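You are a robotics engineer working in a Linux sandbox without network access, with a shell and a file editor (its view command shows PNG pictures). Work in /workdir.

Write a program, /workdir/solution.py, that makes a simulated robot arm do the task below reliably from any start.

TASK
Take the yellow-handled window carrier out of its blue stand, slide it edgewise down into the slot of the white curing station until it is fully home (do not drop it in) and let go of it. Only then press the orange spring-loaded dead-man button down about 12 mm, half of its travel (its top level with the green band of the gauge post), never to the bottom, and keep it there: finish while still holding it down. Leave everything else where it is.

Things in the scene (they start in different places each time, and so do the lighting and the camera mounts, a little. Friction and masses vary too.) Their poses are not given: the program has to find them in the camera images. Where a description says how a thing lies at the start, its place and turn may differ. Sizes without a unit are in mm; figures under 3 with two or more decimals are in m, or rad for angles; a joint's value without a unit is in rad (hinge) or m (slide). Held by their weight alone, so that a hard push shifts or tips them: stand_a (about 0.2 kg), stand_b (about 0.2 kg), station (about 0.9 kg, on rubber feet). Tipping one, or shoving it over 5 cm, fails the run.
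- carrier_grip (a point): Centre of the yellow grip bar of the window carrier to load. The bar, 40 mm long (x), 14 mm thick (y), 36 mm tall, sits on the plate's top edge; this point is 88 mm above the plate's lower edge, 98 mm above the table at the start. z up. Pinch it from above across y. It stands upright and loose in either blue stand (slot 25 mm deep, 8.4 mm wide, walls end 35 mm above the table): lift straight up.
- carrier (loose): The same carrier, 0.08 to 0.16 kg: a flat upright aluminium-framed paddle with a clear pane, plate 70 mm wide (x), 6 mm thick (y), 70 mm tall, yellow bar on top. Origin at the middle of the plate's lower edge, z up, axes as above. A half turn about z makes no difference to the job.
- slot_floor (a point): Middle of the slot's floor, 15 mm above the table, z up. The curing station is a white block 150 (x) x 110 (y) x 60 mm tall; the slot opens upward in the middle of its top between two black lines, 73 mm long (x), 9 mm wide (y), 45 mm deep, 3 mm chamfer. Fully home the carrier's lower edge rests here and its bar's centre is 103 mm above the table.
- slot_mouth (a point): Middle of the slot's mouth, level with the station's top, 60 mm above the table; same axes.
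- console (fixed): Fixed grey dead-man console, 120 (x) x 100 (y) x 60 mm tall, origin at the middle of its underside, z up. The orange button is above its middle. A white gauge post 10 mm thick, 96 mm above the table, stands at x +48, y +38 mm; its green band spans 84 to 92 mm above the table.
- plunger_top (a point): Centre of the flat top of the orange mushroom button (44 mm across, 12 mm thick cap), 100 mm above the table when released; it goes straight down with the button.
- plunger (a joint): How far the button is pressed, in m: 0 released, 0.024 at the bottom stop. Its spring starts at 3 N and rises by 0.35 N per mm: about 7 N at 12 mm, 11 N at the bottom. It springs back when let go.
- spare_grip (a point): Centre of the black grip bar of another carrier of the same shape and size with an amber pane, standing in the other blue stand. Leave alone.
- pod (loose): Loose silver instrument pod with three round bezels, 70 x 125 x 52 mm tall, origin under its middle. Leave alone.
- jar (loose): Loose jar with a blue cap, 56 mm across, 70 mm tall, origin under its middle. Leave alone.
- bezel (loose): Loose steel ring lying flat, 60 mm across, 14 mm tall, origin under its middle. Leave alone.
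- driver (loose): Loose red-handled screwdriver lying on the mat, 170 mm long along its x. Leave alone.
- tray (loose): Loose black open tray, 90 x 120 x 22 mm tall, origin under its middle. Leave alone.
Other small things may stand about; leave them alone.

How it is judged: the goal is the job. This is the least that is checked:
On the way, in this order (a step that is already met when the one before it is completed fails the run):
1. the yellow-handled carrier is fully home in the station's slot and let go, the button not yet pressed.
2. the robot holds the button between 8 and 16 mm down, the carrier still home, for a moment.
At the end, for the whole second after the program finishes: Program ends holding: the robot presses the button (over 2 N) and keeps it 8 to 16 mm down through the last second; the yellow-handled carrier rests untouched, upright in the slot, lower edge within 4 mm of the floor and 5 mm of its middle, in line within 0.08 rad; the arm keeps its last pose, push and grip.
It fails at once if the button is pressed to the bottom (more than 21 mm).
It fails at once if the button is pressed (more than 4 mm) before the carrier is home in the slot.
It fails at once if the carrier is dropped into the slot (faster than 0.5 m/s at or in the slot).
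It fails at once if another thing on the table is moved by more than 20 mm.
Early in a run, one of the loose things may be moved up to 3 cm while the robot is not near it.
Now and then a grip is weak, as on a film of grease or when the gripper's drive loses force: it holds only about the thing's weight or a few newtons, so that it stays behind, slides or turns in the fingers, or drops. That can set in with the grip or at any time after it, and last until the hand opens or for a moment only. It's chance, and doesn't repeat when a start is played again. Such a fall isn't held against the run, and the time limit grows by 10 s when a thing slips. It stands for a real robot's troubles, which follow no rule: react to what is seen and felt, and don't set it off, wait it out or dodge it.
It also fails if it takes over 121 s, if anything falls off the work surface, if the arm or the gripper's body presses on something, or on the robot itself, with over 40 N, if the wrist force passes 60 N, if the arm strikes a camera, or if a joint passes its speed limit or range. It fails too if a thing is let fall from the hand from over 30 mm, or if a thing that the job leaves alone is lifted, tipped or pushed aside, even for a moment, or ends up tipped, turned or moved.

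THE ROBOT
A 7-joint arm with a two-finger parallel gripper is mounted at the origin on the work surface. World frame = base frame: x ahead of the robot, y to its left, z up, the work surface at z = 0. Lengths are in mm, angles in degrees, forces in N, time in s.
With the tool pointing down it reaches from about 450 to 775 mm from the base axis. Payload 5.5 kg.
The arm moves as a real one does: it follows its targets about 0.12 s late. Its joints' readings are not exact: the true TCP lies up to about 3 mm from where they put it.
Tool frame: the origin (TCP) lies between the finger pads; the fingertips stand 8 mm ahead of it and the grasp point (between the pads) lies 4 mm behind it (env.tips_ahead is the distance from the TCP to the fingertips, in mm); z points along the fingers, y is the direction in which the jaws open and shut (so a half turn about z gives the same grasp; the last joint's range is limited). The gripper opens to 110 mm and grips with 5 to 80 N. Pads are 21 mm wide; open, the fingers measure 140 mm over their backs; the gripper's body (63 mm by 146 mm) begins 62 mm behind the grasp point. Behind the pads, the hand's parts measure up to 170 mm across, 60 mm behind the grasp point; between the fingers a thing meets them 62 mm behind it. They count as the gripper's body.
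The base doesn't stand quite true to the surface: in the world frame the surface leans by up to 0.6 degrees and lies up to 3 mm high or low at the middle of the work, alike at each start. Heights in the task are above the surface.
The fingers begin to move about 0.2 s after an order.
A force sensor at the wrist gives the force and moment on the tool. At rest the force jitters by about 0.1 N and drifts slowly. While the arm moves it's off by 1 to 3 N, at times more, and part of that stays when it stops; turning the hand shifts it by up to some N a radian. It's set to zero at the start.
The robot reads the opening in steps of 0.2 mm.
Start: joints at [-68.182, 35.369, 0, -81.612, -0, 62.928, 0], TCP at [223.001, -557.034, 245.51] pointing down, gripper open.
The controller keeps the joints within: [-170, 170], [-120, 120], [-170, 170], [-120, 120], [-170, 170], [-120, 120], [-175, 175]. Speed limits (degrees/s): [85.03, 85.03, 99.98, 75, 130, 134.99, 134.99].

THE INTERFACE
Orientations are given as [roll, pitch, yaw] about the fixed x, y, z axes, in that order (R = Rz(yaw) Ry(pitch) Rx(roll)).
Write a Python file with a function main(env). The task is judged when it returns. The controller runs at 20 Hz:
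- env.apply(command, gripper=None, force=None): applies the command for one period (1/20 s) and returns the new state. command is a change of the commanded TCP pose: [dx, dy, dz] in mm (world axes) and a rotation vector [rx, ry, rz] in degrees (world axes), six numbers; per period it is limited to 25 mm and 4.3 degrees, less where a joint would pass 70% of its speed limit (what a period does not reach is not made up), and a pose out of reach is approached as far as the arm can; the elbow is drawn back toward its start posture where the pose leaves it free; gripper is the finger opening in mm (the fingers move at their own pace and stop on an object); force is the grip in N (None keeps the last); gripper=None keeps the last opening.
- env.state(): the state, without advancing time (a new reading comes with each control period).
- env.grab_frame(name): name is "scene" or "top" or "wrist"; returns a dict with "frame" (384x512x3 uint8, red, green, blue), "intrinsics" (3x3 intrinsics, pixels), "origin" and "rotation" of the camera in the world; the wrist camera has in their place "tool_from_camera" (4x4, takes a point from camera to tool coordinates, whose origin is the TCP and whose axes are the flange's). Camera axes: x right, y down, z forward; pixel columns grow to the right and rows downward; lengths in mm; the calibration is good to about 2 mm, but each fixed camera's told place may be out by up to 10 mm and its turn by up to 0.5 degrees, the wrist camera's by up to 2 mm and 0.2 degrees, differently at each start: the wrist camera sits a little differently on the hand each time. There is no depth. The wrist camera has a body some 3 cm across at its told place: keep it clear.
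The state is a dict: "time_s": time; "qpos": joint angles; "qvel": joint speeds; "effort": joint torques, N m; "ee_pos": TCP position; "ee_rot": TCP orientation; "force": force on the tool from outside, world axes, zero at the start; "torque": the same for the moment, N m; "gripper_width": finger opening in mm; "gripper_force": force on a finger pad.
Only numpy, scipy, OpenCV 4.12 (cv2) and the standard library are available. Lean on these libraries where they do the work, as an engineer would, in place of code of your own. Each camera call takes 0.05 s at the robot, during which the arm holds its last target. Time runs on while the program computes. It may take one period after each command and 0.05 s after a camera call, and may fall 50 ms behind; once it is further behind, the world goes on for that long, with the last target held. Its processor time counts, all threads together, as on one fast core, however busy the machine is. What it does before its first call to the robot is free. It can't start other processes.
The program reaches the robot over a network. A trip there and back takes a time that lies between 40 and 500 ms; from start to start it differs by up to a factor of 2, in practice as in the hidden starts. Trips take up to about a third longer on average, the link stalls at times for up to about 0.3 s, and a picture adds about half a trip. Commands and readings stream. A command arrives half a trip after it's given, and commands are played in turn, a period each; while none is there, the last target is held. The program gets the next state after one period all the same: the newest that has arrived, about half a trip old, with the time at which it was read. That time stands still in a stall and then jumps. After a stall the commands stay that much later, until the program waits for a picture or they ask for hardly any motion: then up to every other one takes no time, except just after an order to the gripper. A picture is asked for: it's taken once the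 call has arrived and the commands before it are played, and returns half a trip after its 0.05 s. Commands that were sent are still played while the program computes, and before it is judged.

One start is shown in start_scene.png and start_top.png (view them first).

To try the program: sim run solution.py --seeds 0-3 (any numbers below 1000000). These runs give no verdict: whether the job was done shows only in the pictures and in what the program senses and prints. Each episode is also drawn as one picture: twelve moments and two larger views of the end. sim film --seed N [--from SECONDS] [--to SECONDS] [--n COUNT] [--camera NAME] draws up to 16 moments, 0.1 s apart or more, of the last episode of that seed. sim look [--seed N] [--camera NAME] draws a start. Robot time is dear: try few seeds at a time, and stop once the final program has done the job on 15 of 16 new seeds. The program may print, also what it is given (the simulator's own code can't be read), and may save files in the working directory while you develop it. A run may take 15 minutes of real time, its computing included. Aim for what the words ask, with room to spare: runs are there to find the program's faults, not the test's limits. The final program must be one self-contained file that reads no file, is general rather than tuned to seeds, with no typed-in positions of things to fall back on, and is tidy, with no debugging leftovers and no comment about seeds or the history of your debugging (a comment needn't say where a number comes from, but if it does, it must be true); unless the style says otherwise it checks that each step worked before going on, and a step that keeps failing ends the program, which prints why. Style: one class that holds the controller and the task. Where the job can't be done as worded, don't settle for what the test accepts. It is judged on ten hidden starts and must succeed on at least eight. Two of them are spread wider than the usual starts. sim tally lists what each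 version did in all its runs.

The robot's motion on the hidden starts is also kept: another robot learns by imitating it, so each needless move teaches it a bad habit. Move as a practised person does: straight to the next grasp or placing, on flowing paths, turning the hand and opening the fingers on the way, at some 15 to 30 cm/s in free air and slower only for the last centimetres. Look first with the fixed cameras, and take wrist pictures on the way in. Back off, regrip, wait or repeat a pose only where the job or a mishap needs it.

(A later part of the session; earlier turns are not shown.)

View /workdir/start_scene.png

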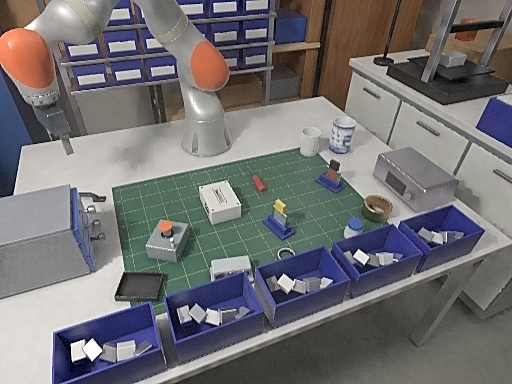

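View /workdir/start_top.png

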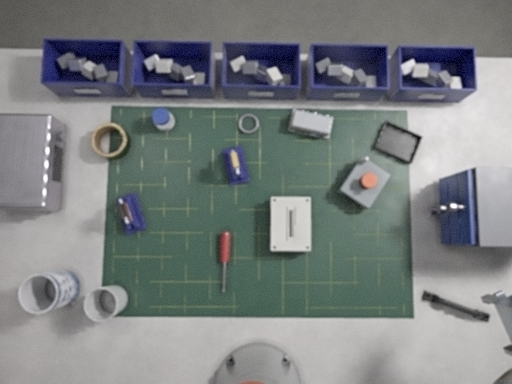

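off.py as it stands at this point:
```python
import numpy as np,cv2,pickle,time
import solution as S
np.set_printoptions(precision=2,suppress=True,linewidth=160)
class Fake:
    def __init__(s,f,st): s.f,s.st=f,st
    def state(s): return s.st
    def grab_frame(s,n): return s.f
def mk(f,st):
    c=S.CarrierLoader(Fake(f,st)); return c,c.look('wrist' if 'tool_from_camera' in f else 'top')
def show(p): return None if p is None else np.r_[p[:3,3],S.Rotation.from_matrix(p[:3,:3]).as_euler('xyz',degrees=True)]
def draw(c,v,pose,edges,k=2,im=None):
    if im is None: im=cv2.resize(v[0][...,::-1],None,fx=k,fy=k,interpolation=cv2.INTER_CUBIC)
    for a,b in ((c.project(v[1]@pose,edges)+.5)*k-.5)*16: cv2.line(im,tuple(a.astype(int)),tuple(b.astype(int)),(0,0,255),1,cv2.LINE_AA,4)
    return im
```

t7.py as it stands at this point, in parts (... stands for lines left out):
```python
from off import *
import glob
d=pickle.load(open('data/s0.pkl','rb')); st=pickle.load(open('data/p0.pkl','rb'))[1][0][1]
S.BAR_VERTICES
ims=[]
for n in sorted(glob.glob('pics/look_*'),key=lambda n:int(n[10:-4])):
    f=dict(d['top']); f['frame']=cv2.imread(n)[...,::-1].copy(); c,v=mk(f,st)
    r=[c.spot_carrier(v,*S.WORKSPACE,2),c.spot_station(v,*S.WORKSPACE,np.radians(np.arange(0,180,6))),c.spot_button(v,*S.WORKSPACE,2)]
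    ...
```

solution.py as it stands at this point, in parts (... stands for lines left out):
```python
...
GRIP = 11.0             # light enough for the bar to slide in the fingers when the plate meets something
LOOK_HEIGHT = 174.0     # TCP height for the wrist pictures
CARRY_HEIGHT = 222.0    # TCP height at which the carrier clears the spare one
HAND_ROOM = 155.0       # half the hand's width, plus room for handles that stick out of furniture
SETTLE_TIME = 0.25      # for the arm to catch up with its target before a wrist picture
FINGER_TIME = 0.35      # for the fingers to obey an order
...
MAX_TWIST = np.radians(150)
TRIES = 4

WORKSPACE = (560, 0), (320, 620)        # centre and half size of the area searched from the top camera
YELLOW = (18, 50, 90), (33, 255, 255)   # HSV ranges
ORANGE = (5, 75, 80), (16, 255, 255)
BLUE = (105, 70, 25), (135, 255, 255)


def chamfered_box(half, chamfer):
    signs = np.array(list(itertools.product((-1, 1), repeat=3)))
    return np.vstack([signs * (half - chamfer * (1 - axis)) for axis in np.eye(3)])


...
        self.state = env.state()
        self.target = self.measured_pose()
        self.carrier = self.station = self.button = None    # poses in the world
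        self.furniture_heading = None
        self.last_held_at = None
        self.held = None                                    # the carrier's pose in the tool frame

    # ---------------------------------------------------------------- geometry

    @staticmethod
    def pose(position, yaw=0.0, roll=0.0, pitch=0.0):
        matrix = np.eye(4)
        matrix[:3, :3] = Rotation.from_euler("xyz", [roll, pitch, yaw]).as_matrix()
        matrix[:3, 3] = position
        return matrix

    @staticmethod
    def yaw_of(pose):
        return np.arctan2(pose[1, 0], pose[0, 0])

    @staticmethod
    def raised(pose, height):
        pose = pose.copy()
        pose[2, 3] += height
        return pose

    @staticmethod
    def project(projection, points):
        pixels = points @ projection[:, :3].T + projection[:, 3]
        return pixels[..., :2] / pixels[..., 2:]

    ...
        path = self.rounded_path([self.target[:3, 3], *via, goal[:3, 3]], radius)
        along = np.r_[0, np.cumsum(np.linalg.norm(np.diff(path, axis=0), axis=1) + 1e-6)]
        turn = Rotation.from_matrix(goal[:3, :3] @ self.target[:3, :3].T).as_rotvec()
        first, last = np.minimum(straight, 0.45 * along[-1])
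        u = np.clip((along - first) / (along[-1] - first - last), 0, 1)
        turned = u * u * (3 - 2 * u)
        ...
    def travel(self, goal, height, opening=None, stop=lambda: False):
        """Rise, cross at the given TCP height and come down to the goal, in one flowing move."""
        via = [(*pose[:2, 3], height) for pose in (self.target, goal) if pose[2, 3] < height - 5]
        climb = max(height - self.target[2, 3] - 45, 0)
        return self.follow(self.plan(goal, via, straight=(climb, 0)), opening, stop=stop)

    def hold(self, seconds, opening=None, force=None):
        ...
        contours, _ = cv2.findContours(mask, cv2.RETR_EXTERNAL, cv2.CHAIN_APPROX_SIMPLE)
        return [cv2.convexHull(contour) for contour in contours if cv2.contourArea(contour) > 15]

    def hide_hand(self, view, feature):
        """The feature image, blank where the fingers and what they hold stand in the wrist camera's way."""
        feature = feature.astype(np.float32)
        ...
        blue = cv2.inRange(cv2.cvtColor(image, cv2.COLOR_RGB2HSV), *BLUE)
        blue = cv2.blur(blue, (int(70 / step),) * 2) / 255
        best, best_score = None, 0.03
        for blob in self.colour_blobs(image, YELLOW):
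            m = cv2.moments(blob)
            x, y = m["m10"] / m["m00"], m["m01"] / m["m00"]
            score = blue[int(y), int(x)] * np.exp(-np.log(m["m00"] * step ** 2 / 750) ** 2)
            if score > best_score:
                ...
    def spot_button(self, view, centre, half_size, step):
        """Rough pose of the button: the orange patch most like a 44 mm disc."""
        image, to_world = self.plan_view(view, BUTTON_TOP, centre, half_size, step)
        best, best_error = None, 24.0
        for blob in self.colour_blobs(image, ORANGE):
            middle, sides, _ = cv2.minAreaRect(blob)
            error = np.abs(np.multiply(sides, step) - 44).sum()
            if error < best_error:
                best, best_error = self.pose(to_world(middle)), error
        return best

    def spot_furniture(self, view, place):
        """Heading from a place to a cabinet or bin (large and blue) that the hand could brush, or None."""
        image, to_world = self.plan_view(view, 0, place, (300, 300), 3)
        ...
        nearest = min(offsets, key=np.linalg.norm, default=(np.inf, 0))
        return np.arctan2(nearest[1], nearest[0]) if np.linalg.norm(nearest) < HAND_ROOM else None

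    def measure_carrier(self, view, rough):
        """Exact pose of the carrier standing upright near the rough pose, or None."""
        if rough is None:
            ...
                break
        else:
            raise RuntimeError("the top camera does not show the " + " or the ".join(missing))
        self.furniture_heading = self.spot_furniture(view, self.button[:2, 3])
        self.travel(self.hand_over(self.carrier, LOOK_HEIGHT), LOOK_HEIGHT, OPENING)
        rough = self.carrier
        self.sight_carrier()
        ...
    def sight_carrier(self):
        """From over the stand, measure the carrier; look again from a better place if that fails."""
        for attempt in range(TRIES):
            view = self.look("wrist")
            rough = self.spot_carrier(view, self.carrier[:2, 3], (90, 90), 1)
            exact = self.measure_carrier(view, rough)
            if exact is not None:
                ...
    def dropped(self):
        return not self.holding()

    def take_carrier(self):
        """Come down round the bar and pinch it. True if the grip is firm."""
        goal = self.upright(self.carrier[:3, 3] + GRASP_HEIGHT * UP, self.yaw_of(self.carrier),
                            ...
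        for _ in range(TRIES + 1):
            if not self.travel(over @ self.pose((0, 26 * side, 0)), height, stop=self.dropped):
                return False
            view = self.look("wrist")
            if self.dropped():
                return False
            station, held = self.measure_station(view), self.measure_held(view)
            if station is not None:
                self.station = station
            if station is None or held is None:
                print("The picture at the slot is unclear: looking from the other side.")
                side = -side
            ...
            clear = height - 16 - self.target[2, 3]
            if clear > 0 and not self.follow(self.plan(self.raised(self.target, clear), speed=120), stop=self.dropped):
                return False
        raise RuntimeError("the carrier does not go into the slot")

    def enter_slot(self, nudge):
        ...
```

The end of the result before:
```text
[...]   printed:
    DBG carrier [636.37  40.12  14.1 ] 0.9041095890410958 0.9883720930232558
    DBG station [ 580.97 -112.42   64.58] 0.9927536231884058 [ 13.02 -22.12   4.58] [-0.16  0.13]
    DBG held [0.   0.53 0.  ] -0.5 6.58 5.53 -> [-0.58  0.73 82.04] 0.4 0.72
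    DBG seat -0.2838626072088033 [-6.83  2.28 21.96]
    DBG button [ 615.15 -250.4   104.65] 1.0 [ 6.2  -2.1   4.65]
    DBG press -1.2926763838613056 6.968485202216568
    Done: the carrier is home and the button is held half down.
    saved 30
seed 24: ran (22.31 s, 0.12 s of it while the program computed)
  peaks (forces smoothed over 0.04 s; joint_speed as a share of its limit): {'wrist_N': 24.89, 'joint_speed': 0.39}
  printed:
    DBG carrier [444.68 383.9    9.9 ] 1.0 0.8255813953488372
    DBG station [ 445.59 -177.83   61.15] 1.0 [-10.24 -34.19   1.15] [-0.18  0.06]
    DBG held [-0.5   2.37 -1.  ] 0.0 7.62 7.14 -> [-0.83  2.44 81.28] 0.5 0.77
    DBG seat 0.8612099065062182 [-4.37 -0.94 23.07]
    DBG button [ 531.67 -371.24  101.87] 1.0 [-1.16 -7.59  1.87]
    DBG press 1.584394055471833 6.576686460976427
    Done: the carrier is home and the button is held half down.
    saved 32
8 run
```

```bash
cd /workdir; for r in 28 31; do python3 - $r <<'E'
from off import *
import sys
pics,log=pickle.load(open(f'data/r{sys.argv[1]}.pkl','rb'))
k=[i for i,l in enumerate(log) if l[2]==11.0][0]
for i in range(k+10,k+50,2):
    p,g,f,s=log[i]; print(i,'%.2f'%s['time_s'],p,s['ee_pos'],s['force'],'%.1f %.1f'%(s['gripper_width'],s['gripper_force']),g if g is not None else '',f or '')
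print()
E
done
cat > t10.py <<'E'
from off import *
pics,log=pickle.load(open('data/r25.pkl','rb'))
im=pics[0][0]['frame']; h=cv2.cvtColor(cv2.GaussianBlur(im,(3,3),0),cv2.COLOR_RGB2HSV)
a=cv2.resize(im[...,::-1],None,fx=2,fy=2)
m=cv2.resize(cv2.cvtColor(cv2.inRange(h,*S.ORANGE),cv2.COLOR_GRAY2BGR),None,fx=2,fy=2)
b=[]
for r in (31,24,15):
    pics,log=pickle.load(open(f'data/r{r}.pkl','rb')); b.append(pics[-1][0]['frame'][...,::-1])
cv2.imwrite('m.png',np.vstack([np.hstack([a,m[:,512:]]),np.hstack(b)]))
E
python3 t10.py
```

View /workdir/m.png

```text
101 6.42 [644.39  75.16  95.42] [644.3   75.16  98.02] [-0.58 -1.09 -0.36] 39.9 0.0  
103 6.54 [644.39  75.16  95.42] [644.31  75.16  95.8 ] [-1.11 -0.66 -0.34] 39.9 0.0  
105 6.62 [644.39  75.16  95.42] [644.36  75.16  95.5 ] [-0.81 -0.59  0.19] 39.9 0.0  
107 6.72 [644.39  75.16  95.42] [644.39  75.16  95.43] [-0.98 -0.83  0.06] 28.3 0.0  
109 6.83 [644.39  75.16  95.42] [644.39  75.16  95.42] [-1.43  0.27  1.28] 14.0 11.0  
111 6.94 [644.39  75.16  95.42] [644.4   75.16  95.43] [-0.89 -0.65  0.49] 14.0 11.0  
113 7.03 [644.39  75.16  96.71] [644.39  75.15  95.42] [-0.97 -1.05  0.23] 14.0 6.5  
115 7.12 [644.39  75.16 102.68] [644.4   75.14  95.42] [-0.99 -1.01  0.15] 14.0 3.7  
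117 7.17 [644.39  75.16 114.67] [644.39  75.16  95.43] [-0.85 -0.88  0.21] 14.0 3.7  
119 7.28 [644.39  75.16 132.67] [644.4   75.14  95.42] [-0.93 -0.94  0.27] 14.0 3.7  
121 7.43 [644.39  75.16 156.14] [644.39  75.15  95.42] [-0.97 -0.9   0.09] 14.0 3.7  
123 7.53 [644.39  75.11 179.53] [644.4   75.15  95.42] [-1.11 -0.99 -0.03] 14.0 3.7  
125 7.58 [644.11  71.88 197.99] [644.39  75.15  95.42] [-0.91 -0.99  0.24] 14.0 3.7  
127 7.63 [643.26  63.12 211.55] [644.34  75.14  95.59] [-0.9  -0.73 -0.71] 14.0 3.7  
129 7.80 [641.62  48.86 219.55] [644.25  75.15 102.4 ] [-0.98 -0.83 -2.19] 14.0 3.7  
131 7.93 [638.87  29.52 222.  ] [644.27  75.15 118.61] [-1.15 -0.14 -1.57] 14.0 3.7  
133 7.99 [634.47   4.94 222.  ] [644.31  75.15 129.03] [-1.2  -1.5  -1.81] 13.3 0.0  
135 8.04 [628.43 -22.19 222.  ] [644.37  75.14 139.48] [-0.44 -0.57 -0.81] 12.6 0.0  
137 8.22 [623.39 -41.13 222.  ] [644.57  74.45 180.85] [-0.9  -0.28  0.48] 12.1 0.0  
139 8.32 [621.1  -49.21 222.  ] [644.17  70.37 198.73] [-1.43  0.45  1.06] 12.1 0.0  

116 7.09 [522.6  296.58  93.98] [522.54 296.55  94.17] [-2.51 -2.48 -0.23] 39.9 0.0  
118 7.18 [522.6  296.58  93.98] [522.58 296.57  94.01] [-2.53 -2.59  0.17] 38.5 0.0  
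120 7.28 [522.6  296.58  93.98] [522.59 296.57  93.98] [-2.53 -2.52  0.37] 16.7 0.0  
122 7.31 [522.6  296.58  93.98] [522.6  296.57  93.99] [-2.33 -2.77  0.1 ] 14.8 0.0  
124 7.48 [522.6  296.58  93.98] [522.6  296.57  93.99] [-2.5  -2.69  0.37] 14.0 11.0  
126 7.58 [522.6  296.58  93.98] [522.59 296.58  93.98] [-2.59 -2.68  0.03] 14.0 11.0  
128 7.68 [522.6  296.58  97.52] [522.6  296.58  93.99] [-2.3  -2.48 -0.15] 14.0 11.0  
130 7.78 [522.6  296.58 106.49] [522.6  296.58  93.99] [-2.61 -2.6  -0.08] 14.0 11.0  
132 7.88 [522.6  296.58 121.48] [522.6  296.58  93.98] [-2.43 -2.53 -0.04] 14.0 11.0  
134 7.99 [522.6  296.58 142.48] [522.6  296.58  93.98] [-2.18 -2.73  0.05] 14.0 11.0  
136 8.07 [522.6  296.58 167.07] [522.55 296.56  94.04] [-2.61 -2.51 -1.55] 14.0 11.0  
138 8.19 [522.82 295.69 188.77] [522.47 296.51  96.7 ] [-2.24 -2.32 -2.12] 14.0 11.0  
140 8.28 [524.25 289.74 205.51] [522.44 296.49 102.42] [-2.58 -2.5  -2.12] 14.0 11.0  
142 8.36 [526.85 278.23 216.4 ] [522.46 296.49 112.13] [-2.57 -1.98 -2.17] 14.0 11.0  
144 8.45 [530.18 261.53 221.49] [522.51 296.52 127.59] [-2.12 -2.85 -1.25] 13.1 0.0  
146 8.58 [533.28 242.85 222.  ] [522.72 296.6  157.43] [-3.14 -3.21 -0.49] 12.1 0.0  
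148 8.69 [534.57 233.63 222.  ] [523.01 295.88 181.7 ] [-2.87 -2.42  0.5 ] 12.1 0.0  
150 8.79 [534.19 236.43 219.86] [524.07 291.39 199.84] [-3.81 -1.48  0.82] 12.1 0.0  
152 8.89 [533.18 243.5  214.45] [526.29 281.57 212.53] [-3.11 -1.01  2.06] 12.1 0.0  
154 8.97 [531.27 255.32 205.42] [528.52 270.72 218.24] [-3.1  -0.83  1.34] 12.1 0.0
```

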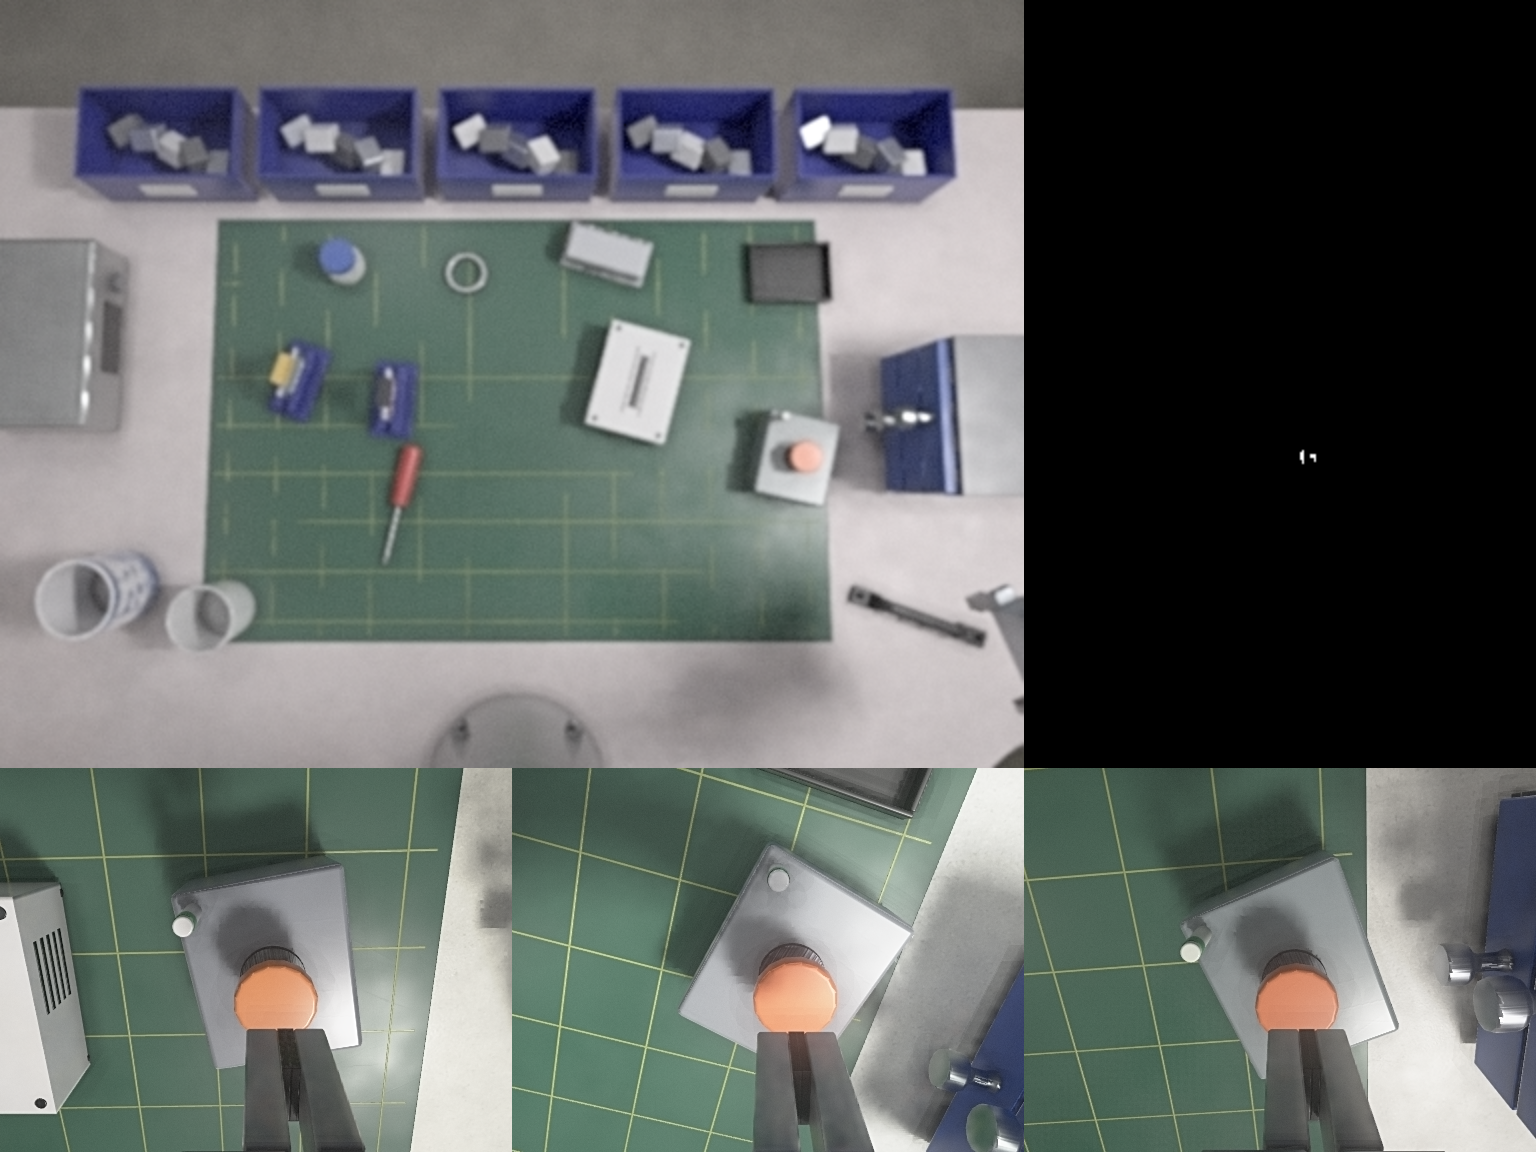

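```bash
cd /workdir; python3 - <<'E'
s=open('solution.py').read()
import re
def between(a,b,new):
    global s
    i=s.index(a); j=s.index(b,i); s=s[:i]+new+s[j:]
between("WORKSPACE =","\n\ndef chamfered",'''WORKSPACE = (560, 0), (320, 620)    # centre and half size of the area searched from the top camera
YELLOW, ORANGE = (18, 34), (3, 16)  # hue ranges
SATURATIONS = (90, 65, 45, 28)      # thresholds tried in turn, as glare makes colours pale
BLUE = (105, 50, 25), (135, 255, 255)
''')
between("    @staticmethod\n    def colour_blobs","    def hide_hand",'''    @staticmethod
    def patches(image, low, high):
        """Outlines of the patches within an HSV range, thin lines left out."""
        mask = cv2.inRange(cv2.cvtColor(cv2.GaussianBlur(image, (3, 3), 0), cv2.COLOR_RGB2HSV), low, high)
        mask = cv2.morphologyEx(mask, cv2.MORPH_OPEN, np.ones((3, 3), np.uint8))
        mask = cv2.morphologyEx(mask, cv2.MORPH_CLOSE, np.ones((3, 3), np.uint8))
        contours, _ = cv2.findContours(mask, cv2.RETR_EXTERNAL, cv2.CHAIN_APPROX_NONE)
        return [contour for contour in contours if cv2.contourArea(contour) > 15]

    def hue_patches(self, image, hues):
        return [patch for saturation in SATURATIONS
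                for patch in self.patches(image, (hues[0], saturation, 70), (hues[1], 255, 255))]

''')
s=s.replace('''        for blob in self.colour_blobs(image, YELLOW):
            m = cv2.moments(blob)
''','''        for patch in self.hue_patches(image, YELLOW):
            m = cv2.moments(cv2.convexHull(patch))
''')
s=s.replace('''        best, best_error = None, 24.0
        for blob in self.colour_blobs(image, ORANGE):
            middle, sides, _ = cv2.minAreaRect(blob)
            error = np.abs(np.multiply(sides, step) - 44).sum()
''','''        best, best_error = None, 32.0
        for patch in self.hue_patches(image, ORANGE):
            middle, sides, _ = cv2.minAreaRect(patch)
            diameter = np.sqrt(4 * cv2.contourArea(patch) / np.pi)
            error = np.abs(np.multiply((*sides, diameter), step) - 44).sum()
''')
between("    def spot_furniture","    def measure_carrier",'''    def spot_obstacles(self, view):
        """Find the blue things that shape the arm's path: the spare's stand and furniture by the button."""
        step = 3
        image, to_world = self.plan_view(view, 15, WORKSPACE[0], np.add(WORKSPACE[1], 150), step)
        stands, furniture = [], [np.full(2, np.inf)]
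        for patch in self.patches(image, *BLUE):
            middle, sides, _ = cv2.minAreaRect(patch)
            if cv2.contourArea(patch) * step ** 2 > 10000:
                furniture += [to_world(pixel)[:2] - self.button[:2, 3] for pixel in patch[::2, 0]]
            elif max(sides) * step > 80 and np.linalg.norm(to_world(middle)[:2] - self.carrier[:2, 3]) > 50:
                stands.append(to_world(middle)[:2])
        route = self.rounded_path([self.carrier[:3, 3], self.station[:3, 3]], 0)[:, :2]
        if stands and min(np.linalg.norm(route - stand, axis=1).min() for stand in stands) > SPARE_ROOM:
            self.carry_height = LOOK_HEIGHT
        nearest = min(furniture, key=np.linalg.norm)
        print("DBG obstacles", len(stands), self.carry_height, np.round(nearest))
        if np.linalg.norm(nearest) < HAND_ROOM:
            self.press_heading = np.arctan2(nearest[1], nearest[0])

''')
s=s.replace("        self.furniture_heading = self.spot_furniture(view, self.button[:2, 3])\n","        self.spot_obstacles(view)\n")
s=s.replace("        self.furniture_heading = None\n","        self.carry_height = CARRY_HEIGHT\n        self.press_heading = None                           # set if the hand's slim side must face furniture\n")
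s=s.replace("furniture_heading","press_heading")
s=s.replace("HAND_ROOM = 155.0 ","SPARE_ROOM = 135.0      # route to the spare's middle, beyond which the carrier may stay low\nHAND_ROOM = 165.0 ")
between("    def take_carrier","            view = self.look(\"wrist\")\n            if self.dropped",'''    def pinch(self):
        self.step(self.target, PINCH, GRIP)
        return self.wait(lambda: self.holding() and self.state["gripper_force"] > 1)

    def take_carrier(self):
        """Come down round the bar, pinch it and carry it to the station. False if it was lost."""
        grasp = self.hand_down(self.carrier[:3, 3] + GRASP_HEIGHT * UP, self.yaw_of(self.carrier))
        self.follow(self.plan(grasp, [grasp[:3, 3] + 55 * UP], 22, slow=(10, 70), straight=(0, 32)))
        self.held, self.last_held_at = self.pose((0, 0, GRASP_HEIGHT), roll=np.pi), grasp[:3, 3]

        def slack_in_stand():
            return self.state["gripper_force"] < 0.75 * GRIP and self.target[2, 3] < grasp[2, 3] + 15

        for _ in range(TRIES):
            if not self.pinch():
                return False
            self.hold(2 * DT)
            if self.travel(self.slot_lookout(), self.carry_height, stop=lambda: self.dropped() or slack_in_stand()):
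                return True
            if self.dropped():
                return False
            print("The grip has gone weak: gripping again.")
            self.follow(self.plan(grasp))
            self.step(self.target, OPENING)
            self.wait(self.dropped)
        raise RuntimeError("the grip stays weak")

    def slot_lookout(self, swap=False):
        """Tool pose a little short of the slot, from which the plate is seen against plain white."""
        over = self.hand_over(self.station, LOOK_HEIGHT + max(self.held[2, 3] - GRASP_HEIGHT, 0))
        beside = over[:3, 1] @ (self.target[:3, 3] - over[:3, 3])
        return over @ self.pose((0, np.copysign(26, -beside if swap else beside), 0))

    def load_carrier(self):
        """Put the carrier home and let go. False if it was lost on the way."""
        nudge = 0.0
        for _ in range(TRIES + 1):
''')
between("            if station is None or held is None:","        raise RuntimeError(\"the carrier does not go",'''            unclear = station is None or held is None
            if unclear:
                print("The picture at the slot is unclear: looking from the other side.")
            else:
                self.held = held
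                shove = self.enter_slot(nudge)
                if shove is None and self.seat_carrier():
                    self.hold(FINGER_TIME, OPENING)
                    return True
                if self.dropped():
                    return False
                print("The plate caught in the slot: measuring again.")
                nudge = np.clip(nudge + (shove or 0.0), -1.4, 1.4)
            lookout = self.slot_lookout(swap=unclear)
            # Straight up until the plate is out of the slot, and only then aside.
            poses = self.plan(lookout, [(*self.target[:2, 3], lookout[2, 3])], 12, speed=150,
                              straight=(lookout[2, 3] - self.target[2, 3] - 20, 0))
            if not self.follow(poses, stop=self.dropped):
                return False
''')
s=s.replace("first, last = np.minimum(straight, 0.45 * along[-1])","first, last = np.clip(straight, 0, along[-1] * np.array([0.65, 0.45]) if straight[0] else 0.45 * along[-1])") if 0 else s
s=s.replace("first, last = np.minimum(straight, 0.45 * along[-1])","first, last = np.clip(straight, 0, 0.7 * along[-1])")
s=s.replace("        climb = max(height - self.target[2, 3] - 45, 0)\n        return self.follow(self.plan(goal, via, straight=(climb, 0)), opening, stop=stop)",
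"        climb = height - self.target[2, 3] - 35\n        return self.follow(self.plan(goal, via, straight=(climb, 0)), opening, stop=stop)")
open('solution.py','w').write(s)
E
for s in $(seq 140 219) 19; do sim look --seed $s --camera top >/dev/null; done
cat > t7.py <<'E'
from off import *
import glob,io,contextlib
d=pickle.load(open('data/s0.pkl','rb')); st=pickle.load(open('data/p0.pkl','rb'))[1][0][1]
ims=[]
def det(fr):
    f=dict(d['top']); f['frame']=fr; c,v=mk(f,st)
    return c,v,[c.spot_carrier(v,*S.WORKSPACE,2),c.spot_station(v),c.spot_button(v,*S.WORKSPACE,2)]
for n in sorted(glob.glob('pics/look_*'),key=lambda n:int(n[10:-4])):
    fr=cv2.imread(n)[...,::-1].copy(); c,v,r=det(fr)
    if any(p is None for p in r): print(n,'MISSING',[p is None for p in r]); continue
    c.carrier,c.station,c.button=r
    with contextlib.redirect_stdout(io.StringIO()) as o: c.spot_obstacles(v)
    for name,g in (('pale',fr*.65+85),('dark',fr*.6),('warm',fr*[1.06,1,.9]),('cool',fr*[.92,1,1.08])):
        r2=det(np.clip(g,0,255).astype(np.uint8))[2]
        bad=[k for k in range(3) if r2[k] is None or np.linalg.norm(r2[k][:2,3]-r[k][:2,3])>10]
        if bad: print(n,name,bad,[r2[k] is None for k in bad])
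    im=fr[...,::-1].copy()
    for p,h in zip(r,(88,0,0)):
        q=c.project(v[1],p[:3,3]+h*S.UP); cv2.circle(im,tuple(q.astype(int)),14,(0,0,255),1)
    cv2.putText(im,o.getvalue()[14:-1]+(' T' if c.press_heading is not None else ''),(80,310),0,.6,(0,255,255),2)
    ims.append(im[100:320,70:470])
ims=ims[40:]+ims[:3]
for k in (0,1): cv2.imwrite(f'm{k}.png',np.vstack([np.hstack(ims[i:i+5]) for i in range(40*k,40*k+40,5)]))
print(n,o.getvalue(),[show(p) for p in r])
E
python3 t7.py
```

View /workdir/m0.png

View /workdir/m1.png

```text
pics/look_10.png pale [0] [True]
pics/look_10.png cool [0] [True]
pics/look_11.png warm [0] [False]
pics/look_12.png pale [0] [True]
pics/look_12.png cool [0] [True]
pics/look_13.png warm [0] [False]
pics/look_14.png warm [0] [False]
pics/look_14.png cool [0] [True]
pics/look_15.png pale [0] [True]
pics/look_15.png cool [0] [True]
pics/look_16.png pale [0] [True]
pics/look_16.png warm [0] [False]
pics/look_16.png cool [0] [True]
pics/look_17.png cool [0] [True]
pics/look_18.png cool [0] [True]
pics/look_19.png warm [0] [False]
pics/look_20.png warm [0] [False]
pics/look_23.png warm [0] [False]
pics/look_24.png pale [0] [True]
pics/look_24.png warm [0] [False]
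pics/look_24.png cool [0] [True]
pics/look_25.png warm [0] [False]
pics/look_25.png cool [0] [True]
pics/look_26.png pale [0] [True]
pics/look_28.png pale [0] [True]
pics/look_28.png warm [0] [False]
pics/look_29.png cool [0] [True]
pics/look_30.png pale [0] [True]
pics/look_31.png cool [0] [True]
pics/look_32.png pale [0] [True]
pics/look_32.png cool [0] [True]
pics/look_34.png warm [0] [False]
pics/look_34.png cool [0] [True]
pics/look_35.png pale [0] [True]
pics/look_35.png cool [0] [True]
pics/look_36.png warm [0] [False]
pics/look_37.png warm [0] [False]
pics/look_39.png warm [0] [False]
pics/look_40.png warm [0] [False]
pics/look_40.png cool [0] [True]
pics/look_41.png pale [0] [True]
pics/look_42.png cool [0] [True]
pics/look_43.png pale [0] [True]
pics/look_44.png warm [0] [False]
pics/look_45.png pale [0] [True]
pics/look_46.png pale [0] [True]
pics/look_47.png pale [0] [True]
pics/look_47.png warm [0] [False]
pics/look_47.png cool [0] [True]
pics/look_48.png pale [0] [True]
pics/look_51.png warm [0] [False]
pics/look_52.png pale [0] [True]
pics/look_52.png warm [0] [False]
pics/look_53.png pale [0] [True]
pics/look_53.png cool [0, 2] [True, True]
pics/look_54.png warm [0] [False]
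pics/look_55.png cool [0] [True]
pics/look_56.png pale [0] [True]
pics/look_56.png cool [0] [True]
pics/look_58.png warm [0] [False]
pics/look_60.png cool [0] [True]
pics/look_61.png pale [0] [True]
pics/look_61.png warm [0] [False]
pics/look_61.png cool [0] [True]
pics/look_63.png cool [0] [True]
pics/look_64.png cool [0] [True]
pics/look_65.png warm [0] [False]
pics/look_68.png pale [0] [True]
pics/look_68.png warm [0] [False]
pics/look_68.png cool [0] [True]
pics/look_69.png warm [0] [False]
pics/look_70.png warm [0] [False]
pics/look_70.png cool [0] [True]
pics/look_71.png warm [0] [False]
pics/look_71.png cool [0] [True]
pics/look_72.png pale [0] [True]
pics/look_73.png pale [0] [True]
pics/look_75.png pale [0] [True]
pics/look_77.png cool [0] [True]
pics/look_78.png cool [0] [True]
pics/look_80.png warm [0] [False]
pics/look_80.png cool [0] [True]
pics/look_81.png pale [0] [True]
pics/look_81.png cool [0] [True]
pics/look_82.png pale [0] [True]
pics/look_83.png pale [0] [True]
pics/look_83.png warm [0] [False]
pics/look_84.png pale [0] [True]
pics/look_84.png cool [0] [True]
pics/look_86.png warm [0] [False]
pics/look_87.png pale [0] [True]
pics/look_87.png warm [0] [False]
pics/look_87.png cool [0] [True]
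pics/look_88.png cool [0] [True]
pics/look_89.png warm [0] [False]
pics/look_92.png warm [0] [False]
pics/look_93.png pale [0] [True]
pics/look_93.png cool [0] [True]
pics/look_94.png pale [0] [True]
pics/look_94.png warm [0] [False]
pics/look_95.png pale [0] [True]
pics/look_95.png warm [0] [False]
pics/look_96.png pale [0] [True]
pics/look_96.png warm [0] [False]
pics/look_96.png cool [0] [True]
pics/look_97.png cool [0] [True]
pics/look_99.png cool [0] [True]
pics/look_100.png pale [0] [True]
pics/look_100.png cool [0] [True]
pics/look_101.png pale [0] [True]
pics/look_101.png warm [0] [False]
pics/look_102.png warm [0] [False]
pics/look_103.png warm [0] [False]
pics/look_103.png cool [2] [True]
pics/look_105.png pale [0] [True]
pics/look_105.png warm [0] [False]
pics/look_105.png cool [0] [True]
pics/look_106.png pale [0] [True]
pics/look_106.png warm [0] [False]
pics/look_106.png cool [0] [True]
pics/look_107.png pale [0] [True]
pics/look_107.png cool [0] [True]
pics/look_108.png cool [0] [True]
pics/look_109.png pale [0] [True]
pics/look_109.png cool [0] [True]
pics/look_110.png cool [0] [True]
pics/look_112.png pale [0] [True]
pics/look_113.png pale [0] [True]
pics/look_113.png cool [0] [True]
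pics/look_115.png warm [0] [False]
pics/look_116.png warm [0] [False]
pics/look_118.png cool [0] [True]
pics/look_119.png warm [0] [False]
pics/look_119.png cool [0] [True]
pics/look_120.png warm [0] [False]
pics/look_120.png cool [0] [True]
pics/look_122.png pale [0] [True]
pics/look_122.png warm [0] [False]
pics/look_122.png cool [0] [True]
pics/look_123.png warm [0] [False]
pics/look_125.png pale [0] [True]
pics/look_125.png warm [0] [False]
pics/look_126.png pale [0] [True]
pics/look_127.png cool [0] [True]
pics/look_128.png pale [0] [True]
pics/look_129.png warm [0] [False]
pics/look_129.png cool [0] [True]
pics/look_130.png cool [2] [True]
pics/look_130.png DBG obstacles 1 222.0 [  -3. -146.]
 [array([569.95, 318.06,  10.  ,   0.  ,   0.  , 166.28]), array([ 555., -164.,   60.,    0.,    0.,  162.]), array([ 447., -372.,  100.,    0.,    0.,    0.])]
```

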